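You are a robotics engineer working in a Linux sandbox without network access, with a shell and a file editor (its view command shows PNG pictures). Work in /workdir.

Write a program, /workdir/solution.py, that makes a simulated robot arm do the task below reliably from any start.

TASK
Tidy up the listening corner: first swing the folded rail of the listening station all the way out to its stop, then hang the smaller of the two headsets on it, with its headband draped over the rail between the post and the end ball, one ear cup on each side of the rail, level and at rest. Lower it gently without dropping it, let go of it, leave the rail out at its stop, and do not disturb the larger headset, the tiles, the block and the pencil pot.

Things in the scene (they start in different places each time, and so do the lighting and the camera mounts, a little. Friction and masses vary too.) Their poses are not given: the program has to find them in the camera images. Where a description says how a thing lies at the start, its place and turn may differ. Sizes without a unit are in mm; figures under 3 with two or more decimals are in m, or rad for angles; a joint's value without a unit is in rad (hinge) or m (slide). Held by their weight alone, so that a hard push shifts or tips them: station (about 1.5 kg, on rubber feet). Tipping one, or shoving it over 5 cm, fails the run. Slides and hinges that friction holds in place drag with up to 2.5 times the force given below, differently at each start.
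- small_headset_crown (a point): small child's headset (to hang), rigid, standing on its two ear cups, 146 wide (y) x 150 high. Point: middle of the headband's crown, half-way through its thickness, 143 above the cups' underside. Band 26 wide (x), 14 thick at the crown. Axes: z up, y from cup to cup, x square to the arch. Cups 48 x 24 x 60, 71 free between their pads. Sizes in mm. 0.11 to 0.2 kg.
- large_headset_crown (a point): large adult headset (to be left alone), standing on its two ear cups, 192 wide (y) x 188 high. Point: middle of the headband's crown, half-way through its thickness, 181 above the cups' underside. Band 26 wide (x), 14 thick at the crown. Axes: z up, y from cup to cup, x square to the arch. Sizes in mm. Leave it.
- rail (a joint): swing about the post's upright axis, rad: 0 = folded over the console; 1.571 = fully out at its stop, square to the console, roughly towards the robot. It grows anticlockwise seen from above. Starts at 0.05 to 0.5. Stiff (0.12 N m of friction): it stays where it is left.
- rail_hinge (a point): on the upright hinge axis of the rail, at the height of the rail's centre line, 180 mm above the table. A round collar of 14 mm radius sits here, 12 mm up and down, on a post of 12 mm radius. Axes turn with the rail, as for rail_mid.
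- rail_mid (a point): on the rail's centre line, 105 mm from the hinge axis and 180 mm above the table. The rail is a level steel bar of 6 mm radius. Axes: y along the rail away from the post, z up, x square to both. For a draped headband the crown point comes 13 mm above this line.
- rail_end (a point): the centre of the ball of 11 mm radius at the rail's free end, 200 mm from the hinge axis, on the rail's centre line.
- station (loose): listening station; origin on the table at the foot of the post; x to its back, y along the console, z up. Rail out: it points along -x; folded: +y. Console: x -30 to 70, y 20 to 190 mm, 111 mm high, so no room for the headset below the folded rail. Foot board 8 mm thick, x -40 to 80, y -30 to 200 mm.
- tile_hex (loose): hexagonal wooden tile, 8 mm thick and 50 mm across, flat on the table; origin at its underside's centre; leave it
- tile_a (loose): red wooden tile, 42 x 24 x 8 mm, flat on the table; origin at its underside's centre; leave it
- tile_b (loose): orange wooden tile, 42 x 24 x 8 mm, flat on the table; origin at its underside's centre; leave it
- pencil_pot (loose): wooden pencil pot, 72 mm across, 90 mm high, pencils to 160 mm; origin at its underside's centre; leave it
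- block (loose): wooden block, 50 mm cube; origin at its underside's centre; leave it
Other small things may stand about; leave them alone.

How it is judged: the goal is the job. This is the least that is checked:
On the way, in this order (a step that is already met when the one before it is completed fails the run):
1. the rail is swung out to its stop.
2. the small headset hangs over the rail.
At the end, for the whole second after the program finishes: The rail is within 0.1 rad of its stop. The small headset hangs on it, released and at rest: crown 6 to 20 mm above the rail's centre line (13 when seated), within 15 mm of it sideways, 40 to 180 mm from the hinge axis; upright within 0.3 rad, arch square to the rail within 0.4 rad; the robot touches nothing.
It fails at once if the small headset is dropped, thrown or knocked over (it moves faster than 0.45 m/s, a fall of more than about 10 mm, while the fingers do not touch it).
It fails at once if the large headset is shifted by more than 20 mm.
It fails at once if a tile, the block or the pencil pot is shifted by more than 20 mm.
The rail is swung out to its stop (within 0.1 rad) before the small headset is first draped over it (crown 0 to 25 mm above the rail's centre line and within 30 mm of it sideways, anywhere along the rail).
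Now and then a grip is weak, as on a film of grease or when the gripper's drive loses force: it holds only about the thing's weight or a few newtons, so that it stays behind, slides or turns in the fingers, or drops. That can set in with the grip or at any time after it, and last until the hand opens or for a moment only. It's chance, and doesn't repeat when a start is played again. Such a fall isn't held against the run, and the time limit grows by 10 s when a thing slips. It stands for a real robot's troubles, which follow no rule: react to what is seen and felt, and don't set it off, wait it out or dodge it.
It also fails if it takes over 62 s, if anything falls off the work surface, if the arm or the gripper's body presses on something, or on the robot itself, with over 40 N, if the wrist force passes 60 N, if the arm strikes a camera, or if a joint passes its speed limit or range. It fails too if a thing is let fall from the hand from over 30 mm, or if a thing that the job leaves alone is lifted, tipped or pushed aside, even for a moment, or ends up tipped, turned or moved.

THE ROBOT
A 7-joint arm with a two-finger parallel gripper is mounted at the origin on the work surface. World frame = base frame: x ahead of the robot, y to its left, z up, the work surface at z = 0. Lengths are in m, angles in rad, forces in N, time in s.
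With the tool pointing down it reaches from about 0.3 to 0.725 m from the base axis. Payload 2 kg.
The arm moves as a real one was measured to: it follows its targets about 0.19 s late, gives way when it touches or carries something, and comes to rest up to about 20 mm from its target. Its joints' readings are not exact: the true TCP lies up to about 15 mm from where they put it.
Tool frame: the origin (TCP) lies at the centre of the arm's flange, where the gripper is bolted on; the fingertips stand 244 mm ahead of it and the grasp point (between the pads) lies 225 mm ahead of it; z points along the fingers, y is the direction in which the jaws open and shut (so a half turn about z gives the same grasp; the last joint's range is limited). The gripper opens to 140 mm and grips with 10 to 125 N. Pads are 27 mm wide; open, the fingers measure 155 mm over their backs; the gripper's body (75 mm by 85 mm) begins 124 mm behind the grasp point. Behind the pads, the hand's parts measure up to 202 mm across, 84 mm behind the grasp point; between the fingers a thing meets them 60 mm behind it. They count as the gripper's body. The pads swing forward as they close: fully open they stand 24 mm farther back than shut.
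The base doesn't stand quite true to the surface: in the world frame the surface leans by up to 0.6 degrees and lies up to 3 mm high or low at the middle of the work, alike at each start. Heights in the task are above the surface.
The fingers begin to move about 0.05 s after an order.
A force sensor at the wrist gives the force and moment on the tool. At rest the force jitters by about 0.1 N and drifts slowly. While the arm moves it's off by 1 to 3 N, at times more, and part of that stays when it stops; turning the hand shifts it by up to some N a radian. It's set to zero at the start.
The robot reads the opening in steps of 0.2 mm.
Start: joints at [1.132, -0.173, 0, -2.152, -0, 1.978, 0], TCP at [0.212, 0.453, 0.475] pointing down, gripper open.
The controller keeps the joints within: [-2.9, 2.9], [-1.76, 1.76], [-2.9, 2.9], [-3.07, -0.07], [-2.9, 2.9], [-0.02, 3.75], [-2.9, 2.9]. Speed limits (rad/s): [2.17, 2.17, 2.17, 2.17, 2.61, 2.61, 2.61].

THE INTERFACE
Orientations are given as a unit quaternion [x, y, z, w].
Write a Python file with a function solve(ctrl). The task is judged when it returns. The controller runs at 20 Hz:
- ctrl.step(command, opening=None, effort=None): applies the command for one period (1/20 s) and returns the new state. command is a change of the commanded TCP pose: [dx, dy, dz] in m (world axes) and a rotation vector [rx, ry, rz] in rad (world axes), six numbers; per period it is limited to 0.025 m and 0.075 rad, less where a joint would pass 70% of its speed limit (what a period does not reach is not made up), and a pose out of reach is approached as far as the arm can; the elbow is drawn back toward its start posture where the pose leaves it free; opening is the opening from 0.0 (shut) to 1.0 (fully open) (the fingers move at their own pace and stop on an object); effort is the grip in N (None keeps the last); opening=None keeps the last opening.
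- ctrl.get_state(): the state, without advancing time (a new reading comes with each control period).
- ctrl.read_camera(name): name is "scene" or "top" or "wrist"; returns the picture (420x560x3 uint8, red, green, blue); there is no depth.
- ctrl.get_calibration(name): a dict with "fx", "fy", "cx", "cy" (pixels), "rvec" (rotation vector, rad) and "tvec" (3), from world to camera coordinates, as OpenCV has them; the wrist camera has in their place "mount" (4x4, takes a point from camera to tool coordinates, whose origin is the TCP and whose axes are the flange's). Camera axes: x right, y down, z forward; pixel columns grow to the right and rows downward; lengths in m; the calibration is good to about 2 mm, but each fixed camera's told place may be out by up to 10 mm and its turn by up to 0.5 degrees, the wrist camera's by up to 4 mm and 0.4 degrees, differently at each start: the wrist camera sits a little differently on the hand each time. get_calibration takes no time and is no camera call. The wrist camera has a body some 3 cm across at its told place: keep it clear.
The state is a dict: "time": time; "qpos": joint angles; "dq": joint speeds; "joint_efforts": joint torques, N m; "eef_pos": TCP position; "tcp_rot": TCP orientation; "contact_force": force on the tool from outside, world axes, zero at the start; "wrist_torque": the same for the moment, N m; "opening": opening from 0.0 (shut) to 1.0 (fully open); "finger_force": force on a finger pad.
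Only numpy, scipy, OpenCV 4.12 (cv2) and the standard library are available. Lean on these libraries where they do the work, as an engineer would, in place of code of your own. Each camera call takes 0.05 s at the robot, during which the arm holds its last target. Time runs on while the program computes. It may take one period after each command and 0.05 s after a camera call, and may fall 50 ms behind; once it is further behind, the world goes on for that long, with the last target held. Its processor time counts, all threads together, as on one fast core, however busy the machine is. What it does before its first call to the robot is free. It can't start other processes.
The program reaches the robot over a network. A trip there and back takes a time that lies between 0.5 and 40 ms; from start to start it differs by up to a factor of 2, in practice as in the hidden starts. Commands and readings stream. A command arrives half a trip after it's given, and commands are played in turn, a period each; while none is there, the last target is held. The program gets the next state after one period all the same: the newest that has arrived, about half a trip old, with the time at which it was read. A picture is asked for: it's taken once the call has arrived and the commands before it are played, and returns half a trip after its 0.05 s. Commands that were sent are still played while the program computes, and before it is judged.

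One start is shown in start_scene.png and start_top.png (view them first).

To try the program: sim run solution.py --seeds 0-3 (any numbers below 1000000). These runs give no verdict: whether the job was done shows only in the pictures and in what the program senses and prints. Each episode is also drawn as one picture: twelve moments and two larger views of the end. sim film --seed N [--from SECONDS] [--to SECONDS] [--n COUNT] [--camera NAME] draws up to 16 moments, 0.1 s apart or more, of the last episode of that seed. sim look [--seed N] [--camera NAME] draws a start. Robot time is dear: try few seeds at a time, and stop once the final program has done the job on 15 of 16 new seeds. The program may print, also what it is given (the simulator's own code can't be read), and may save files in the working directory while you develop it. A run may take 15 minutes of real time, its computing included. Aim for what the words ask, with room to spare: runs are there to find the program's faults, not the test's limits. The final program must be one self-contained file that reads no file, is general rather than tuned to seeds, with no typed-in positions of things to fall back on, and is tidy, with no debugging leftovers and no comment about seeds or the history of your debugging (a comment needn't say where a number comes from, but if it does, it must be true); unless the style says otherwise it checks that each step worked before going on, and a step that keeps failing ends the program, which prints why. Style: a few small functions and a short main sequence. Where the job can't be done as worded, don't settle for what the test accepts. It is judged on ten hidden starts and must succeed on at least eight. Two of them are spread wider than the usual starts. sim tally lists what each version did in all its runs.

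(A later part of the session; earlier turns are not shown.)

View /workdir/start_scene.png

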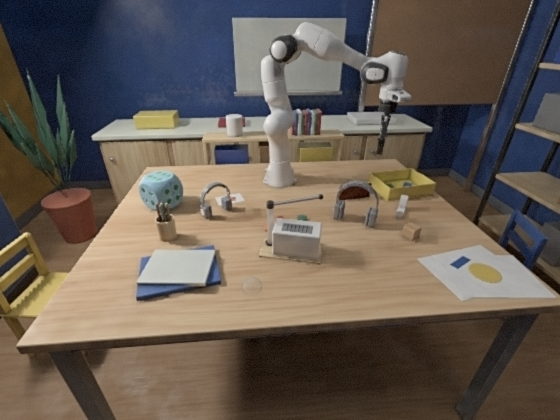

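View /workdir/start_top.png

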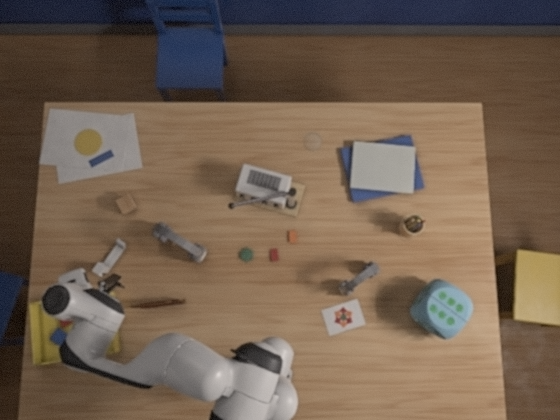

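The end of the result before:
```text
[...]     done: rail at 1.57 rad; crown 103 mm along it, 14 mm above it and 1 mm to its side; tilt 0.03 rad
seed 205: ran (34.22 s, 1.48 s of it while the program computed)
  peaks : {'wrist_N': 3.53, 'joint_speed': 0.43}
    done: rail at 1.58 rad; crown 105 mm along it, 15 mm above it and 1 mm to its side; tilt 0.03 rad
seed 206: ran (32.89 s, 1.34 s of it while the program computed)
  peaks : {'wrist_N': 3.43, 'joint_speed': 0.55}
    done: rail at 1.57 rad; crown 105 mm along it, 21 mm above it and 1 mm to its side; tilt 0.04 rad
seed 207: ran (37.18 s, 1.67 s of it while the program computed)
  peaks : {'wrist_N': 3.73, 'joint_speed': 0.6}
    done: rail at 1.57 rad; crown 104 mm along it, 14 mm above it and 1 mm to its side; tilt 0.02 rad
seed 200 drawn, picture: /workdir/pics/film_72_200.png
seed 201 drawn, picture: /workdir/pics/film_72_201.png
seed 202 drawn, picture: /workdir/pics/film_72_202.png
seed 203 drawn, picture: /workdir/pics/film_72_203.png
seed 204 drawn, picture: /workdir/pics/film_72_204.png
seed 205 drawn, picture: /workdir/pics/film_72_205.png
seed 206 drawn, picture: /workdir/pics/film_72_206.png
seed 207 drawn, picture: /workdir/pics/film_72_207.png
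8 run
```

```bash
cd /workdir && md5sum solution.py && sim run solution.py --seeds 208-215 2>&1 | tail -60
```

```text
a29d8bb9b260dba3191d677f224715d8  solution.py
seed 208: ran (35.22 s, 1.73 s of it while the program computed)
  peaks (forces smoothed over 0.04 s; joint_speed as a share of its limit): {'wrist_N': 3.55, 'joint_speed': 0.47}
  printed:
    done: rail at 1.57 rad; crown 103 mm along it, 14 mm above it and 1 mm to its side; tilt 0.03 rad
seed 209: ran (32.93 s, 1.86 s of it while the program computed)
  peaks (forces smoothed over 0.04 s; joint_speed as a share of its limit): {'wrist_N': 3.46, 'joint_speed': 0.43}
  printed:
    done: rail at 1.57 rad; crown 105 mm along it, 11 mm above it and 1 mm to its side; tilt 0.02 rad
seed 210: ran (36.09 s, 1.68 s of it while the program computed)
  peaks (forces smoothed over 0.04 s; joint_speed as a share of its limit): {'wrist_N': 3.81, 'joint_speed': 0.45}
  printed:
    done: rail at 1.57 rad; crown 100 mm along it, 14 mm above it and 1 mm to its side; tilt 0.02 rad
seed 211: ran (37.27 s, 1.72 s of it while the program computed)
  peaks (forces smoothed over 0.04 s; joint_speed as a share of its limit): {'wrist_N': 3.71, 'joint_speed': 0.56}
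  printed:
    done: rail at 1.58 rad; crown 106 mm along it, 16 mm above it and 1 mm to its side; tilt 0.04 rad
seed 212: ran (35.48 s, 1.0 s of it while the program computed)
  peaks (forces smoothed over 0.04 s; joint_speed as a share of its limit): {'wrist_N': 3.7, 'joint_speed': 0.6}
  printed:
    done: rail at 1.58 rad; crown 104 mm along it, 11 mm above it and 2 mm to its side; tilt 0.01 rad
seed 213: ran (33.72 s, 1.04 s of it while the program computed)
  peaks (forces smoothed over 0.04 s; joint_speed as a share of its limit): {'wrist_N': 3.56, 'joint_speed': 0.35}
  printed:
    done: rail at 1.57 rad; crown 104 mm along it, 15 mm above it and 0 mm to its side; tilt 0.02 rad
seed 214: ran (33.77 s, 1.07 s of it while the program computed)
  peaks (forces smoothed over 0.04 s; joint_speed as a share of its limit): {'wrist_N': 3.79, 'joint_speed': 0.53}
  printed:
    done: rail at 1.57 rad; crown 106 mm along it, 18 mm above it and 1 mm to its side; tilt 0.02 rad
seed 215: ran (34.28 s, 1.3 s of it while the program computed)
  peaks (forces smoothed over 0.04 s; joint_speed as a share of its limit): {'wrist_N': 3.03, 'joint_speed': 0.56}
  printed:
    done: rail at 1.57 rad; crown 106 mm along it, 15 mm above it and 1 mm to its side; tilt 0.02 rad
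seed 208 drawn, picture: /workdir/pics/film_80_208.png
seed 209 drawn, picture: /workdir/pics/film_80_209.png
seed 210 drawn, picture: /workdir/pics/film_80_210.png
seed 211 drawn, picture: /workdir/pics/film_80_211.png
seed 212 drawn, picture: /workdir/pics/film_80_212.png
seed 213 drawn, picture: /workdir/pics/film_80_213.png
seed 214 drawn, picture: /workdir/pics/film_80_214.png
seed 215 drawn, picture: /workdir/pics/film_80_215.png
8 run
```

```bash
cd /workdir && python3 -c "
import cv2,numpy as np
fs=[f'pics/film_72_{s}.png' for s in range(200,208)]+[f'pics/film_80_{s}.png' for s in range(208,216)]
print(cv2.imread(fs[0]).shape)
for k in range(4):
    ims=[]
    for f in fs[4*k:4*k+4]:
        im=cv2.imread(f)[675:].copy(); cv2.putText(im,f[-7:-4],(10,60),0,1,(0,0,255),2); ims.append(im)
    m=np.vstack([np.hstack(ims[:2]),np.hstack(ims[2:])]); print(m.shape)
    cv2.imwrite(f'end_{k}.png',m)
"; sim tally | tail -30
```

View /workdir/pics/film_72_206.png

```text
(1125, 1200, 3)
(900, 2400, 3)
(900, 2400, 3)
(900, 2400, 3)
(900, 2400, 3)
versions 1-6: 31 runs
version 7, dev.py: 6 runs, on seeds 22-27; peak wrist force 5 N, highest fall 134 mm, largest shift of a thing to be left alone 12 mm
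version 8, dev.py: 1 runs, on seeds 27; peak wrist force 4 N, highest fall 0 mm, largest shift of a thing to be left alone 0 mm
version 9, dev.py: 4 runs, on seeds 28-31; peak wrist force 4 N, highest fall 195 mm, largest shift of a thing to be left alone 0 mm
version 10, dev.py: 2 runs, on seeds 28-29; peak wrist force 4 N, highest fall 178 mm, largest shift of a thing to be left alone 6 mm
version 11, dev.py: 4 runs, on seeds 32-35; peak wrist force 21 N, highest fall 180 mm, largest shift of a thing to be left alone 0 mm
version 12, dev.py: 3 runs, on seeds 36-38; peak wrist force 4 N, highest fall 0 mm, largest shift of a thing to be left alone 0 mm
version 13, dev.py: 1 runs, on seeds 39; peak wrist force 3 N, highest fall 0 mm, largest shift of a thing to be left alone 0 mm
version 14, dev.py: 8 runs, on seeds 112,117,122,124-125,127,135,148; peak wrist force 5 N, highest fall 0 mm, largest shift of a thing to be left alone 0 mm
version 15, dev.py: 2 runs, on seeds 40-41; peak wrist force 4 N, highest fall 63 mm, largest shift of a thing to be left alone 0 mm
version 16, dev.py: 1 runs, on seeds 42; peak wrist force 3 N, highest fall 0 mm, largest shift of a thing to be left alone 0 mm
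version 17, dev.py: 1 runs, on seeds 42; peak wrist force 3 N, highest fall 0 mm, largest shift of a thing to be left alone 0 mm
version 18, solution.py as it stands: 16 runs, on seeds 200-215; peak wrist force 4 N, highest fall 0 mm, largest shift of a thing to be left alone 0 mm
```

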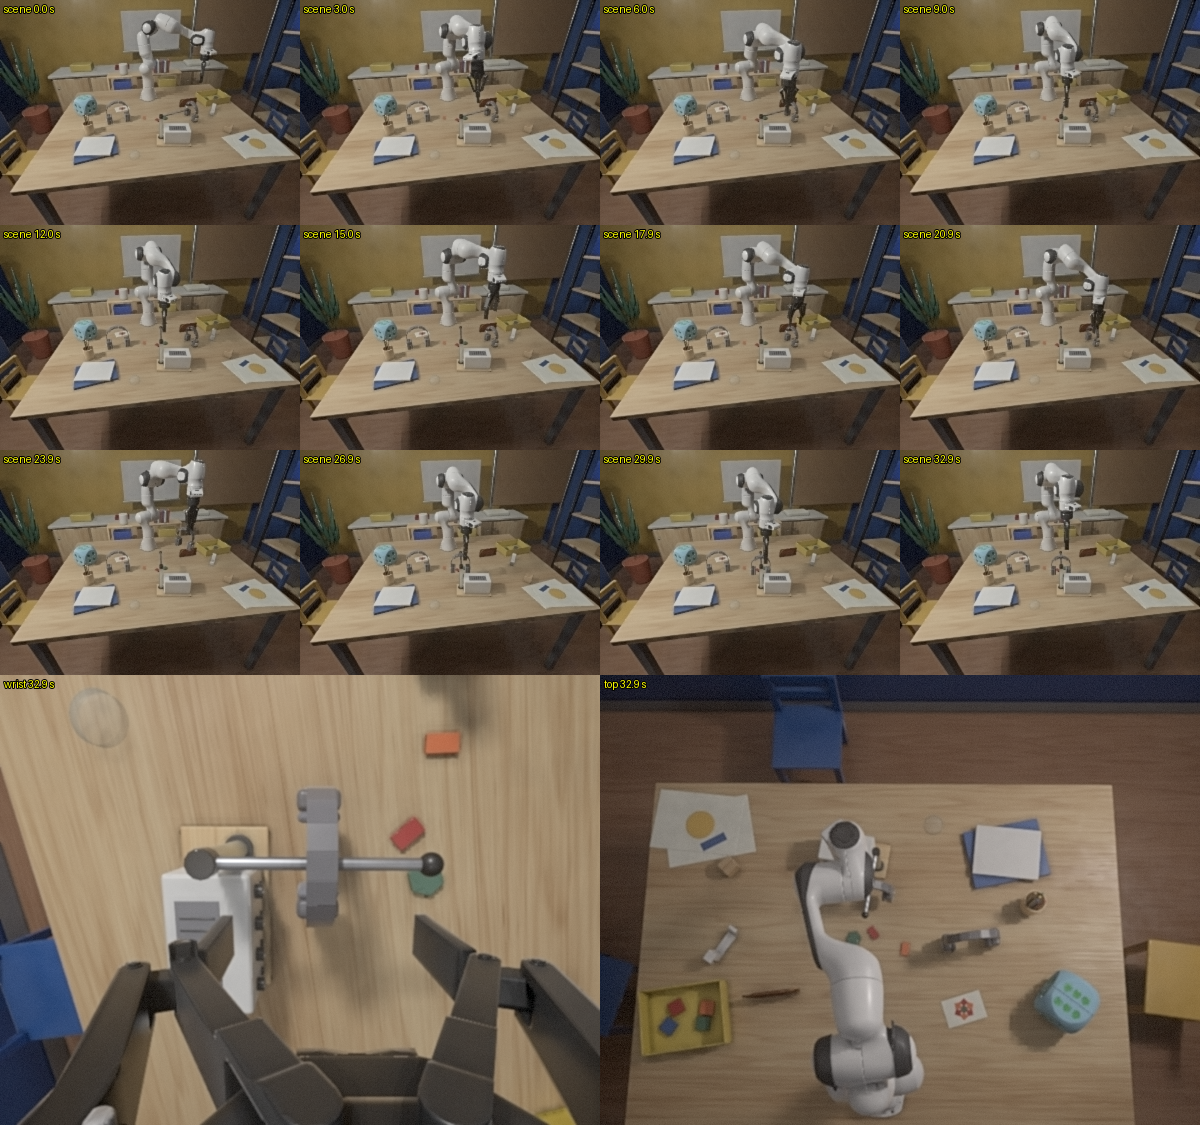

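View /workdir/end_0.png

View /workdir/end_1.png

View /workdir/end_2.png

View /workdir/end_3.png

```bash
cd /workdir && sim tally --help 2>&1 | head; sim tally | head -20; grep -nE "print\(|open\(|seed|imwrite|import " solution.py; tail -70 solution.py
```

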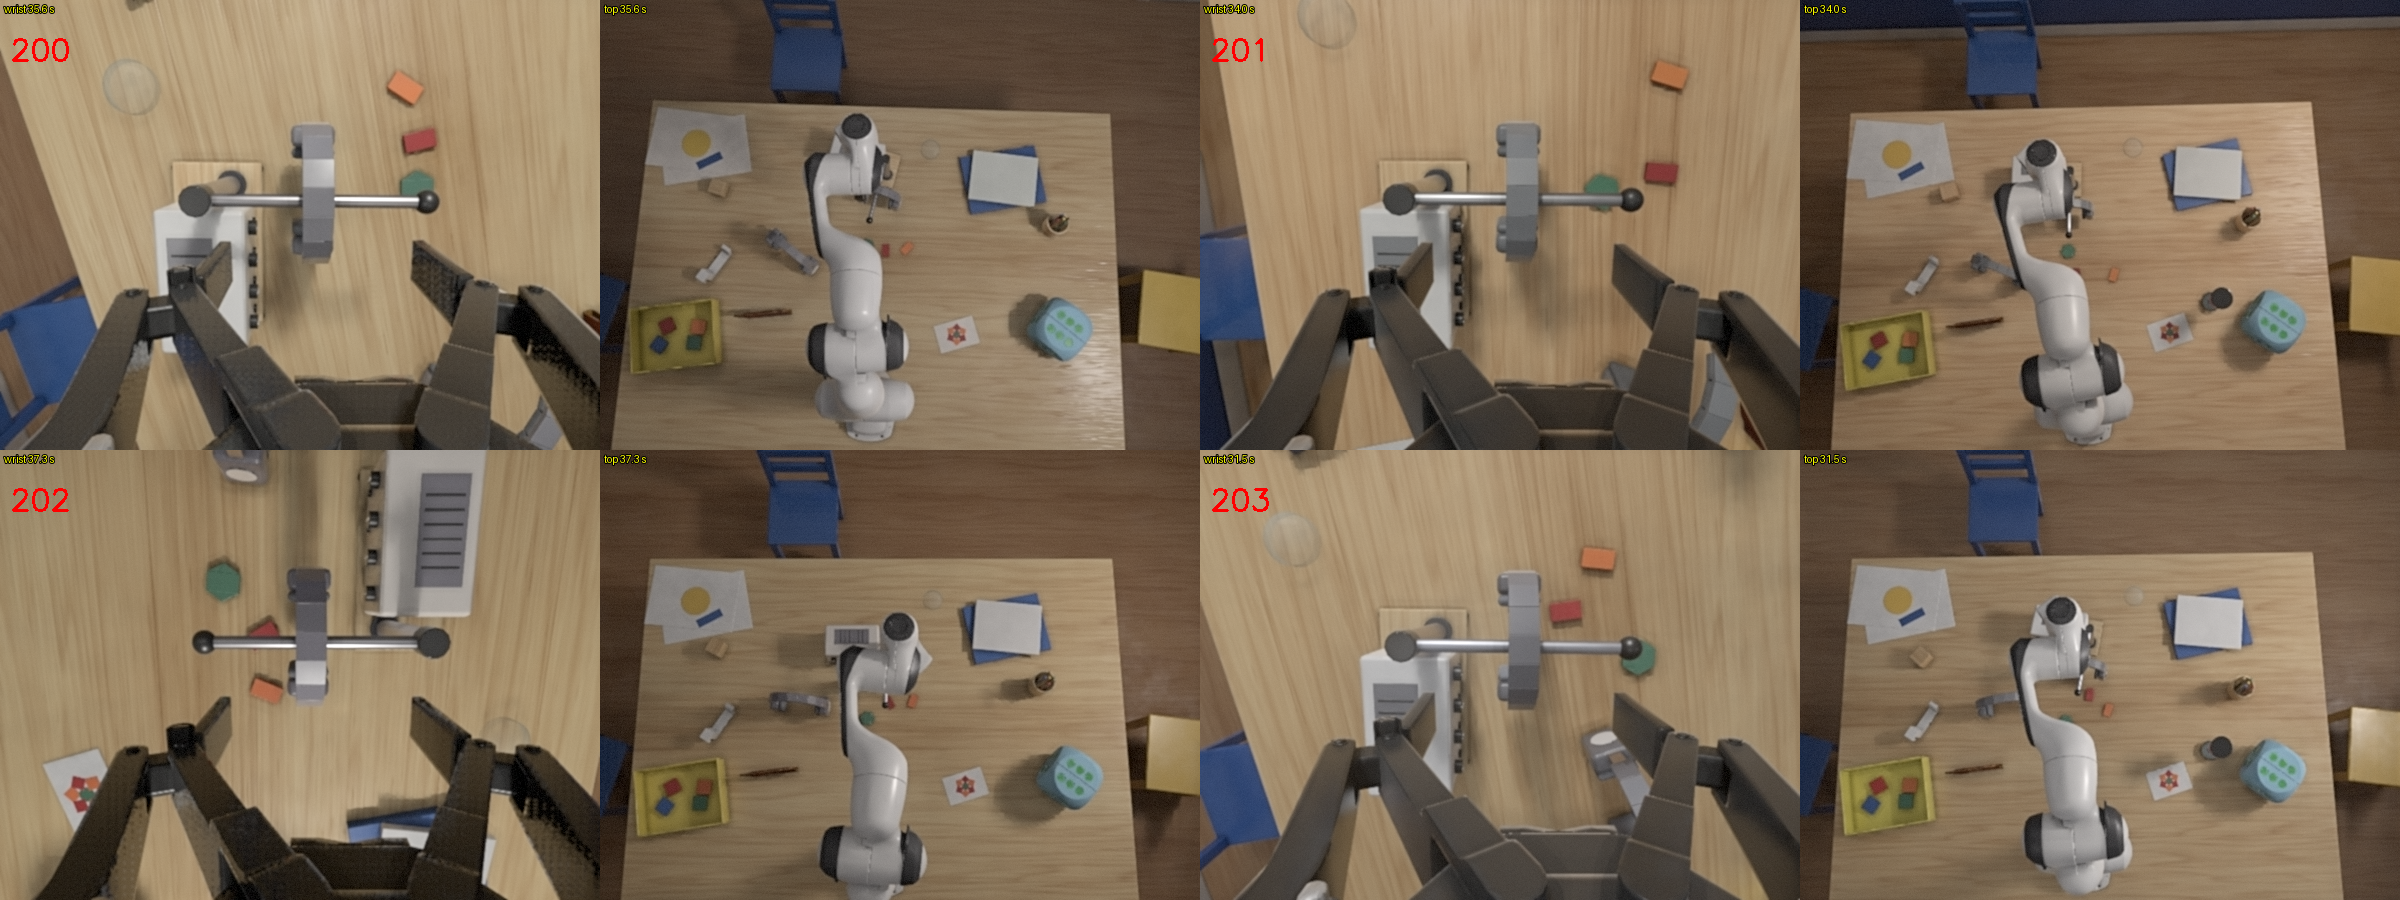

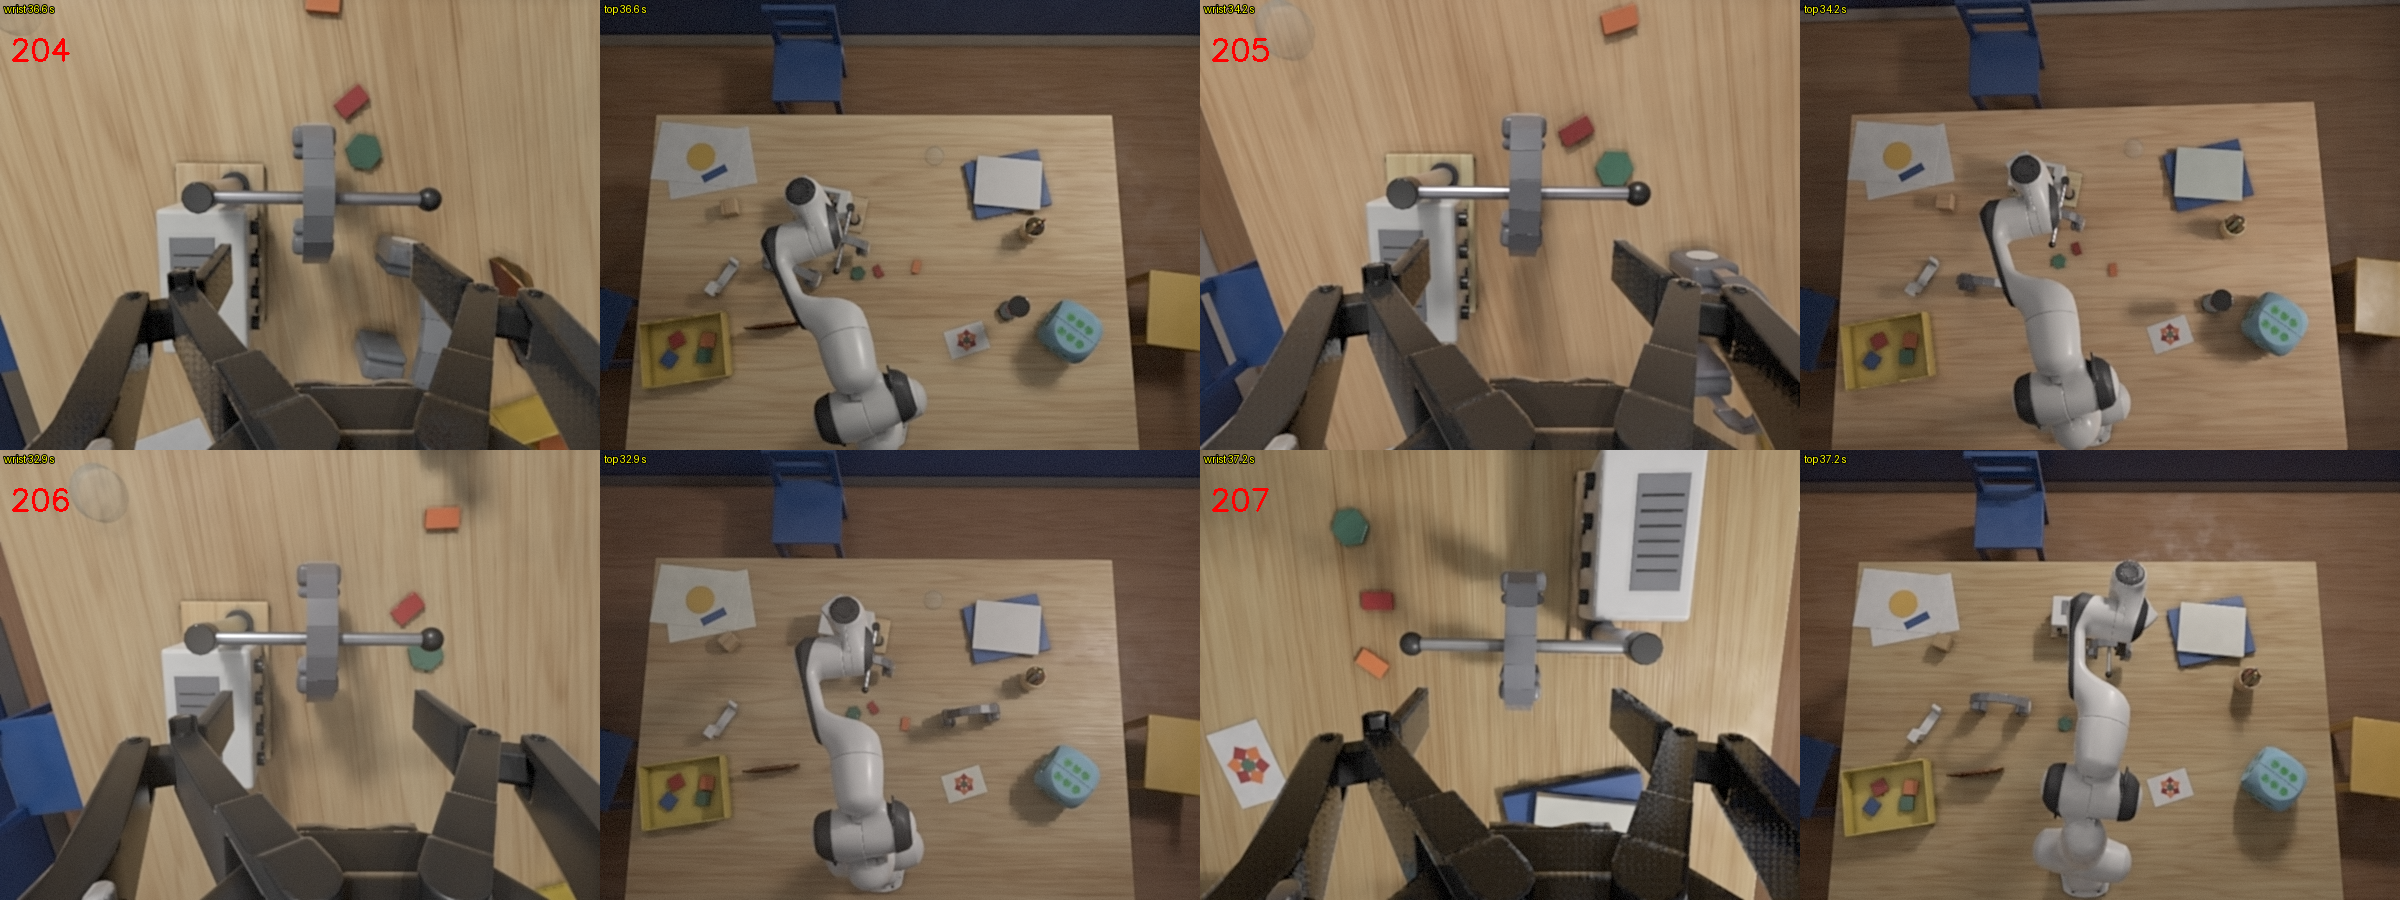

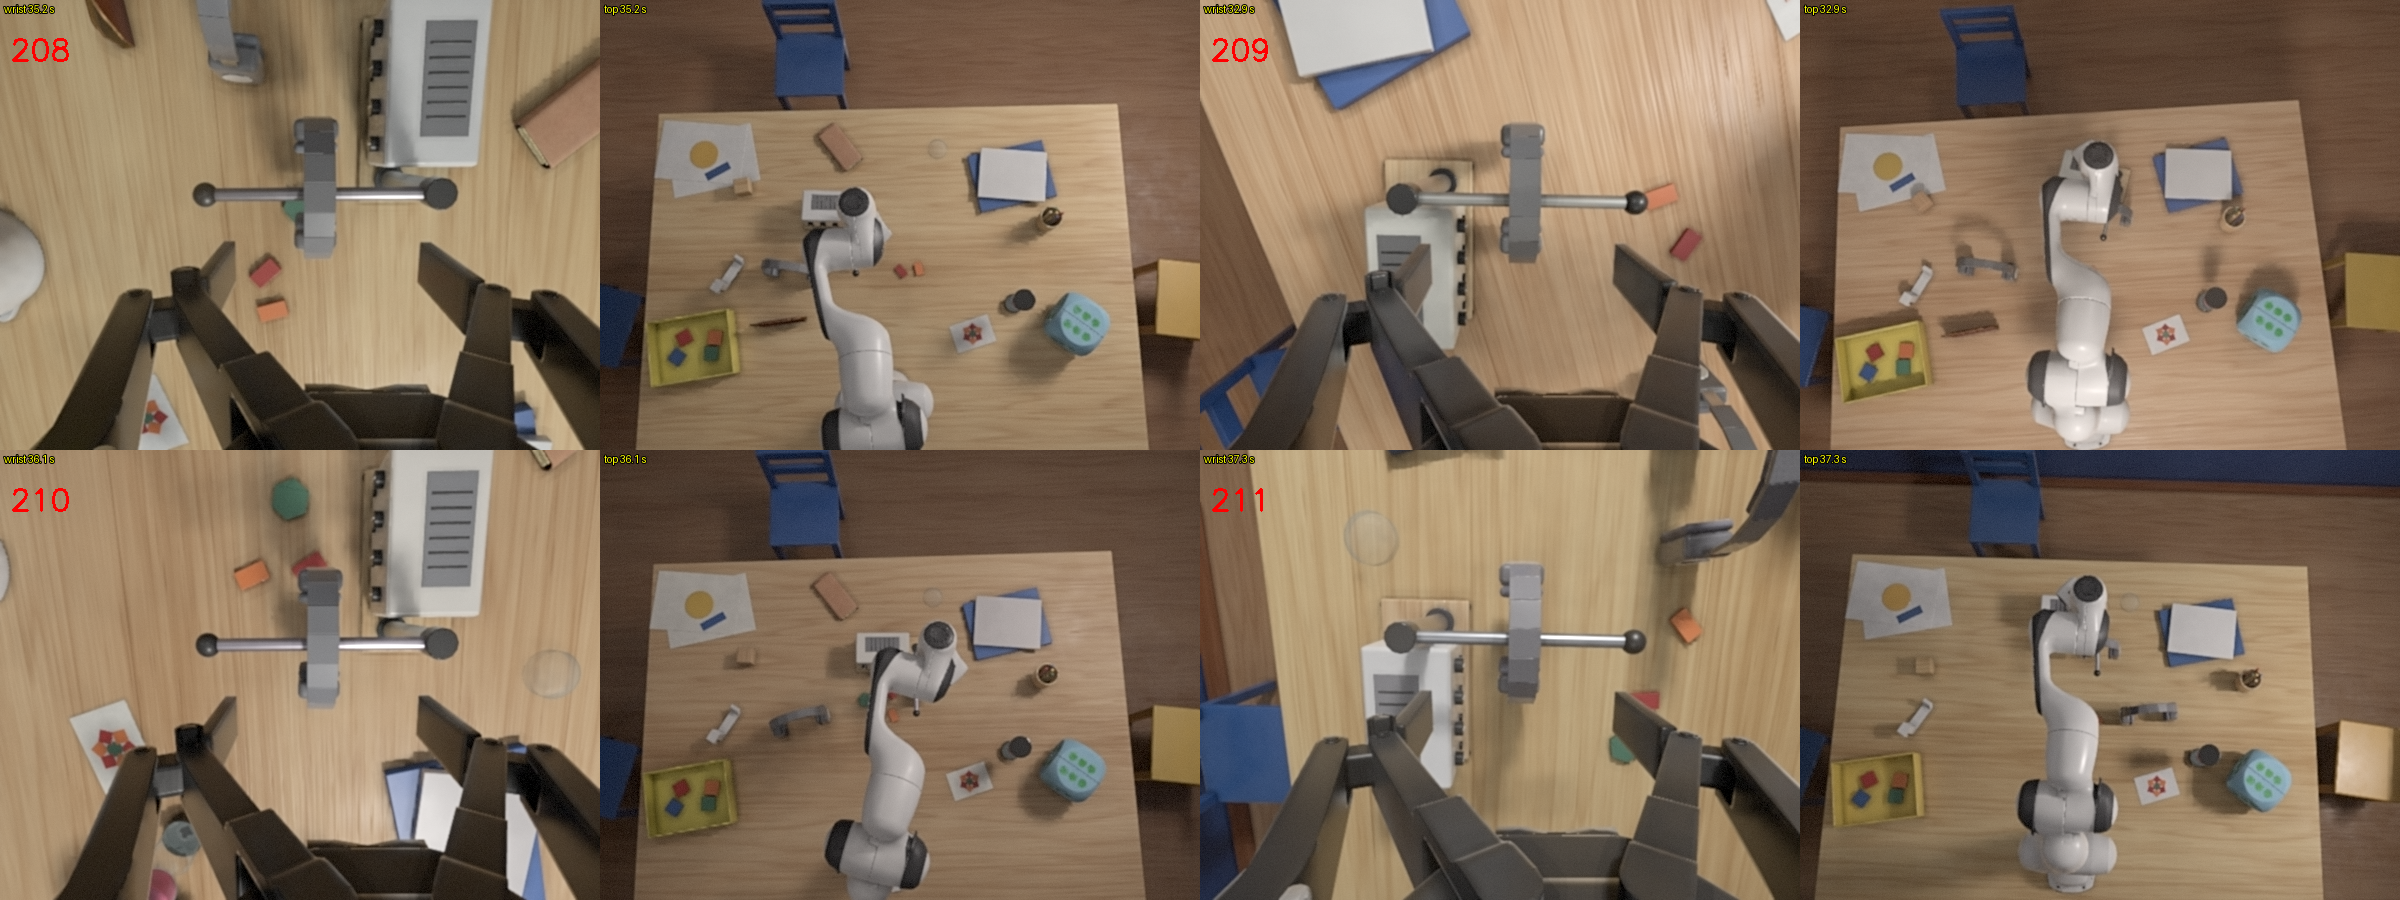

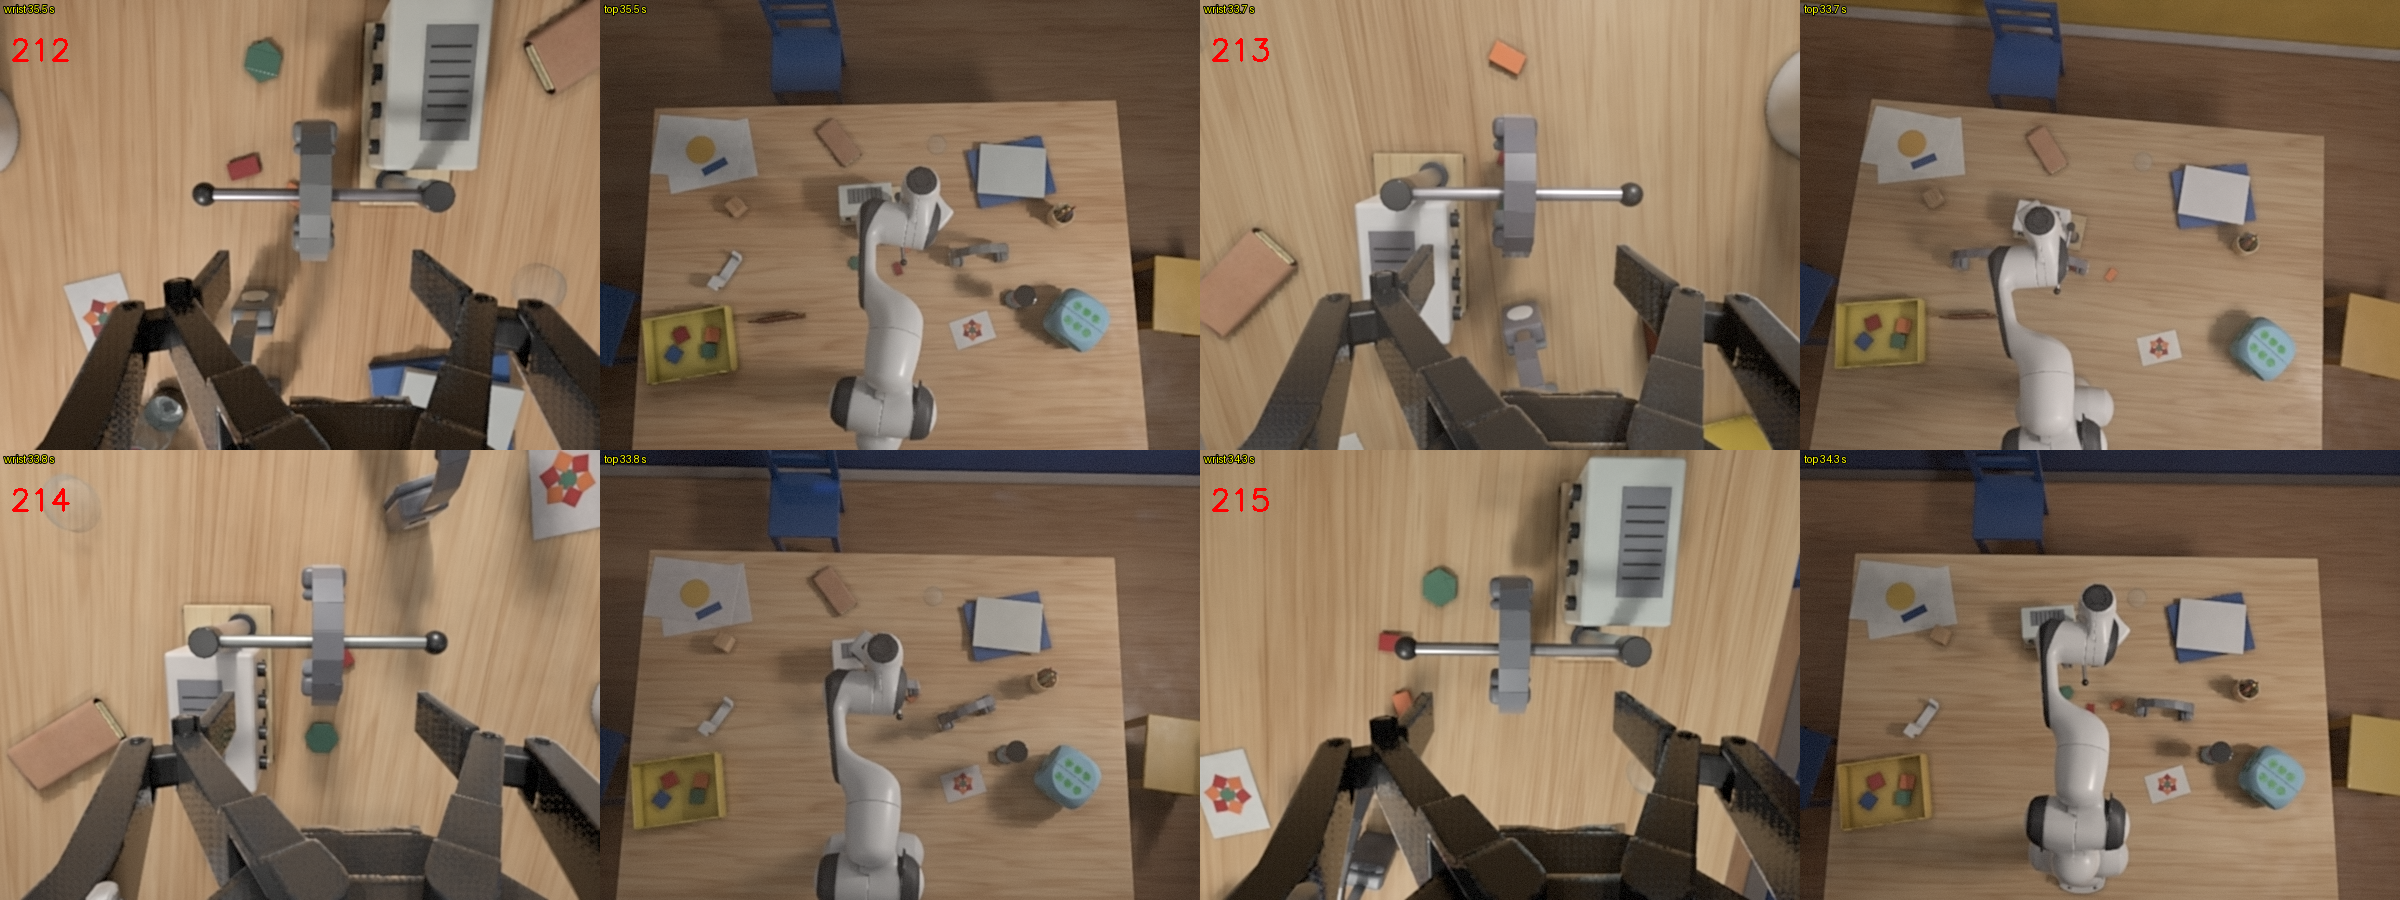

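```text
usage: sim tally [-h] [program]

positional arguments:
  program

options:
  -h, --help  show this help message and exit
versions 1-6: 31 runs
version 7, dev.py: 6 runs, on seeds 22-27; peak wrist force 5 N, highest fall 134 mm, largest shift of a thing to be left alone 12 mm
version 8, dev.py: 1 runs, on seeds 27; peak wrist force 4 N, highest fall 0 mm, largest shift of a thing to be left alone 0 mm
version 9, dev.py: 4 runs, on seeds 28-31; peak wrist force 4 N, highest fall 195 mm, largest shift of a thing to be left alone 0 mm
version 10, dev.py: 2 runs, on seeds 28-29; peak wrist force 4 N, highest fall 178 mm, largest shift of a thing to be left alone 6 mm
version 11, dev.py: 4 runs, on seeds 32-35; peak wrist force 21 N, highest fall 180 mm, largest shift of a thing to be left alone 0 mm
version 12, dev.py: 3 runs, on seeds 36-38; peak wrist force 4 N, highest fall 0 mm, largest shift of a thing to be left alone 0 mm
version 13, dev.py: 1 runs, on seeds 39; peak wrist force 3 N, highest fall 0 mm, largest shift of a thing to be left alone 0 mm
version 14, dev.py: 8 runs, on seeds 112,117,122,124-125,127,135,148; peak wrist force 5 N, highest fall 0 mm, largest shift of a thing to be left alone 0 mm
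version 15, dev.py: 2 runs, on seeds 40-41; peak wrist force 4 N, highest fall 63 mm, largest shift of a thing to be left alone 0 mm
version 16, dev.py: 1 runs, on seeds 42; peak wrist force 3 N, highest fall 0 mm, largest shift of a thing to be left alone 0 mm
version 17, dev.py: 1 runs, on seeds 42; peak wrist force 3 N, highest fall 0 mm, largest shift of a thing to be left alone 0 mm
version 18, solution.py as it stands: 16 runs, on seeds 200-215; peak wrist force 4 N, highest fall 0 mm, largest shift of a thing to be left alone 0 mm
7:import itertools
8:from collections import deque
10:import cv2
11:import numpy as np
12:from scipy.ndimage import map_coordinates, median_filter
13:from scipy.optimize import least_squares
14:from scipy.spatial.distance import cdist
15:from scipy.spatial.transform import Rotation
567:            print("trying again:", mishap)
901:            print("trying again:", mishap)
911:        print("stopped:", failure)
914:    print(f"done: rail at {station[4]:.2f} rad; crown {along:.0f} mm along it, {up:.0f} mm above it and "


def watch(arm, station):
    """Draw back and watch the released headset until it is at rest. Returns the station as now seen."""
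    arm.opening = 0.8
    arm.rise(0.29, 0.15)
    arm.settle()
    tilts = deque(maxlen=6)
    for _ in range(60):
        view = arm.look()
        headset, found = fit_headset(view, arm.headset, HANGING)
        if found < 0.45:
            raise Mishap("the headset is not to be seen on the rail")
        arm.headset = headset
        tilts.append(np.arcsin(headset[2, 1]))
        if len(tilts) == tilts.maxlen and np.ptp(tilts) < 0.02:
            view.hide(placed(headset, SMALL))
            return fit_station(view, station, station[4] + np.arange(-0.21, 0.06, 0.03))
    raise Mishap("the headset does not come to rest")


# ---------------------------------------------------------------- the job

def obstacles(top, station, small, large):
    """Points that a leaning hand must keep away from; dark things in the top picture are taken to be tall."""
    dark = top.at_height(np.argwhere(top.shades[::2, ::2, 1] < -0.5)[:, ::-1] * 2, 0.12)
    dark = dark[np.linalg.norm(dark[:, :2] - small[:2, 3], axis=1) > 0.11]
    bar = apply(rail_frame(station), np.outer((0.05, 0.1, 0.15), (0, 1, 0)))
    return np.vstack([dark, bar, vertices(station_model(station) + placed(large, LARGE))])


def tidy_up(arm):
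    """Do what the rail and the headset call for, until the headset hangs at rest. Returns the station."""
    top = arm.look("top")
    rough, small, large = survey(top)
    radius = hanging_radius(rough, large)
    station = measure_station(arm, rough)
    arm.headset = spot = shifted(small, (0, 0, station[2]))
    for _ in range(6):
        try:
            put_back(arm)
            if not at_stop(station):
                station = swing_rail_out(arm, station)
            locate(arm, station, large)
            if posture(arm.headset, station) == "lying":
                stand_up(arm, spot, obstacles(top, station, small, large))
            if posture(arm.headset, station) == "standing":
                station = hang(arm, station, radius)
            elif posture(arm.headset, station) == "askew":
                straighten(arm, station, radius)
            if at_stop(station):
                station = watch(arm, station)
                if posture(arm.headset, station) == "hung" and at_stop(station):
                    return station
        except Mishap as mishap:
            print("trying again:", mishap)
    put_back(arm)
    raise Failure("the headset could not be hung")


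def solve(ctrl):
    arm = Arm(ctrl)
    try:
        station = tidy_up(arm)
    except Failure as failure:
        print("stopped:", failure)
        return
    side, along, up = apply(np.linalg.inv(rail_frame(station)), arm.headset[:3, 3]) * 1000
    print(f"done: rail at {station[4]:.2f} rad; crown {along:.0f} mm along it, {up:.0f} mm above it and "
          f"{abs(side):.0f} mm to its side; tilt {np.arccos(arm.headset[2, 2]):.2f} rad")
```

```bash
cd /workdir && sim tally dev.py | head -30; echo; sim tally solution.py | tail -5; echo; for f in $(grep -lE "^seed (2[2-9]): " /tmp/bash_jobs.*/*/stdout 2>/dev/null | xargs -r ls -tr); do echo "== $f"; cut -c1-170 $f | grep -vE "drawn" | head -90; done | head -260; ls *.txt
```

```text
versions 1-6: 31 runs
version 7, dev.py: 6 runs, on seeds 22-27; peak wrist force 5 N, highest fall 134 mm, largest shift of a thing to be left alone 12 mm
version 8, dev.py: 1 runs, on seeds 27; peak wrist force 4 N, highest fall 0 mm, largest shift of a thing to be left alone 0 mm
version 9, dev.py: 4 runs, on seeds 28-31; peak wrist force 4 N, highest fall 195 mm, largest shift of a thing to be left alone 0 mm
version 10, dev.py: 2 runs, on seeds 28-29; peak wrist force 4 N, highest fall 178 mm, largest shift of a thing to be left alone 6 mm
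version 11, dev.py: 4 runs, on seeds 32-35; peak wrist force 21 N, highest fall 180 mm, largest shift of a thing to be left alone 0 mm
version 12, dev.py: 3 runs, on seeds 36-38; peak wrist force 4 N, highest fall 0 mm, largest shift of a thing to be left alone 0 mm
version 13, dev.py: 1 runs, on seeds 39; peak wrist force 3 N, highest fall 0 mm, largest shift of a thing to be left alone 0 mm
version 14, dev.py: 8 runs, on seeds 112,117,122,124-125,127,135,148; peak wrist force 5 N, highest fall 0 mm, largest shift of a thing to be left alone 0 mm
version 15, dev.py: 2 runs, on seeds 40-41; peak wrist force 4 N, highest fall 63 mm, largest shift of a thing to be left alone 0 mm
version 16, dev.py: 1 runs, on seeds 42; peak wrist force 3 N, highest fall 0 mm, largest shift of a thing to be left alone 0 mm
version 17, dev.py as it stands: 1 runs, on seeds 42; peak wrist force 3 N, highest fall 0 mm, largest shift of a thing to be left alone 0 mm
version 18, solution.py: 16 runs, on seeds 200-215; peak wrist force 4 N, highest fall 0 mm, largest shift of a thing to be left alone 0 mm

version 14, dev.py: 8 runs, on seeds 112,117,122,124-125,127,135,148; peak wrist force 5 N, highest fall 0 mm, largest shift of a thing to be left alone 0 mm
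version 15, dev.py: 2 runs, on seeds 40-41; peak wrist force 4 N, highest fall 63 mm, largest shift of a thing to be left alone 0 mm
version 16, dev.py: 1 runs, on seeds 42; peak wrist force 3 N, highest fall 0 mm, largest shift of a thing to be left alone 0 mm
version 17, dev.py: 1 runs, on seeds 42; peak wrist force 3 N, highest fall 0 mm, largest shift of a thing to be left alone 0 mm
version 18, solution.py as it stands: 16 runs, on seeds 200-215; peak wrist force 4 N, highest fall 0 mm, largest shift of a thing to be left alone 0 mm

f1.txt
i.txt
i2.txt
inj28.txt
inj_askew.txt
inj_drop.txt
inj_stop.txt
inj_turn.txt
o.txt
spy.txt
wrap.txt
```

```bash
cd /workdir && ls pics | grep -E "_(2[2-9])\.png"; ls -d /tmp/bash_jobs* ; grep -rlE "seed 2[2-7]" /tmp/bash_jobs* . --include='*' -I 2>/dev/null | head; cat inj_drop.txt | head -40
```

```text
film_37_22.png
film_37_23.png
film_37_24.png
film_37_25.png
film_37_26.png
film_37_27.png
film_38_27.png
film_42_28.png
film_42_29.png
film_44_28.png
film_44_29.png
look_22.png
look_23.png
look_24.png
look_25.png
look_26.png
look_27.png
look_28.png
look_29.png
/tmp/bash_jobs.1000

_step = Arm.step
_inj = dict(n=0, left=0, at=None)
def _s(self, goal, trim=True):
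    if _inj['at'] is None: _inj['at'] = AT[int(self.ctrl.get_calibration('top')['tvec'][1]*1e6) % len(AT)]
    if self.held is not None: _inj['n'] += 1
    if self.held is not None and _inj['n'] == _inj['at']:
        _inj['left'] = 6; print('INJECT', _inj['at'], self.hand[:3,3].round(3))
    keep = self.opening
    if _inj['left']: _inj['left'] -= 1; self.opening = 0.2
    try: _step(self, goal, trim)
    finally: self.opening = keep
Arm.step = _s
AT = [25, 50, 60, 70, 80, 30]
```

```bash
cd /workdir && python3 -c "
import cv2,numpy as np
ims=[cv2.imread(f'pics/film_37_{s}.png')[675:].copy() for s in range(22,28)]
for s,im in zip(range(22,28),ims): cv2.putText(im,str(s),(10,60),0,1,(0,0,255),2)
cv2.imwrite('old.png',np.vstack([np.hstack(ims[i:i+2]) for i in (0,2,4)]))"; cat i.txt i2.txt | head -40
```

View /workdir/old.png

```text

_step = Arm.step
_inj = dict(n=0, left=0, at=None)
def _s(self, goal, trim=True):
    if _inj['at'] is None: _inj['at'] = AT[int(self.ctrl.get_calibration('top')['tvec'][1]*1e6) % len(AT)]
    if self.held is not None: _inj['n'] += 1
    if self.held is not None and _inj['n'] == _inj['at']:
        _inj['left'] = 6; print('INJECT', _inj['at'], self.hand[:3,3].round(3))
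    keep = self.opening
    if _inj['left']: _inj['left'] -= 1; self.opening = 0.2
    try: _step(self, goal, trim)
    finally: self.opening = keep
Arm.step = _s
AT = [25, 50, 60, 70, 80, 30]

AT=[32]

def _spy(name, show):
    f = globals()[name]
    def g(*a, **k):
        r = f(*a, **k); print(name, show(r, *a)); return r
    globals()[name] = g
_spy('measure_station', lambda r, *a: r.round(3))
_spy('push_to_stop', lambda r, *a: r)
_spy('swing_rail_out', lambda r, *a: r.round(3))
_spy('locate', lambda r, arm, st, l: (arm.headset[:3, 3].round(3), posture(arm.headset, st)))
_spy('set_down', lambda r, arm, p, *a: (arm.headset - p)[:3, 3].round(4))

_sd = set_down
_inj = dict(n=0)
def set_down(arm, place, tolerance=0.004):
    if tolerance < .002 and not _inj['n']:
        _inj['n'] = 1; print('INJECT askew')
        place = place @ frame((0,0,-SEATED),(-.3,0,0)) @ frame(-apply(frame((0, 0, -0.062), (.45, 0, 0)), (0, 0, 0.049)))
    _sd(arm, place, tolerance)

def _spy(name, show):
    f = globals()[name]
    def g(*a, **k):
        r = f(*a, **k); print(name, show(r, *a)); return r
```

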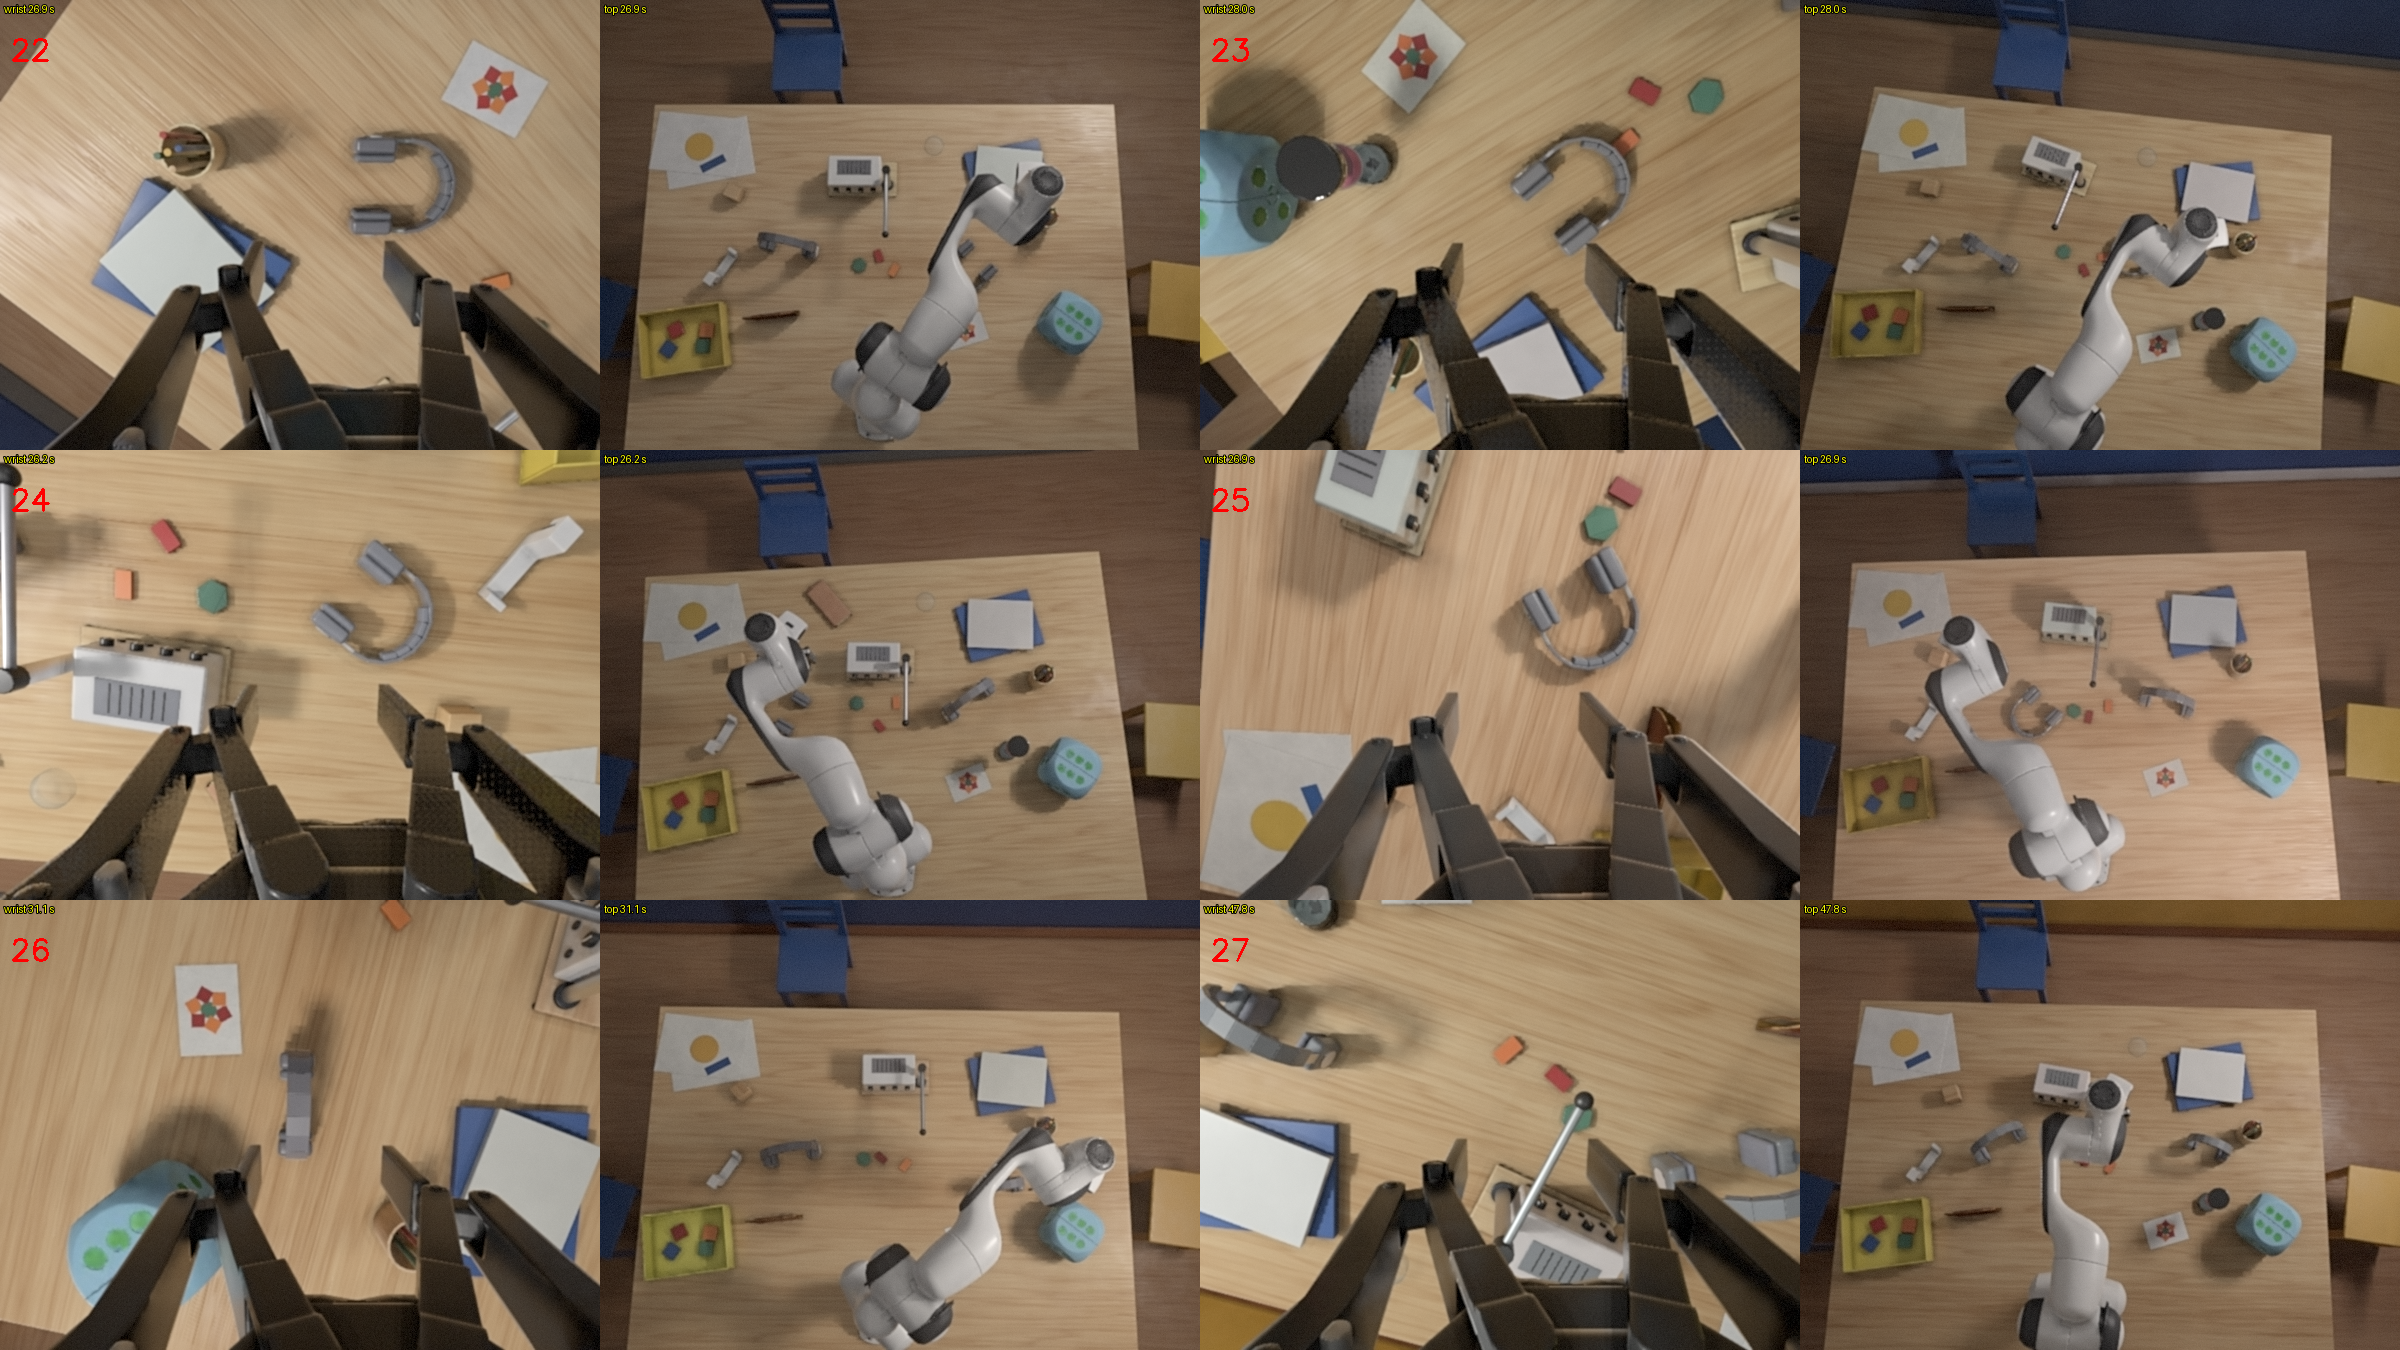

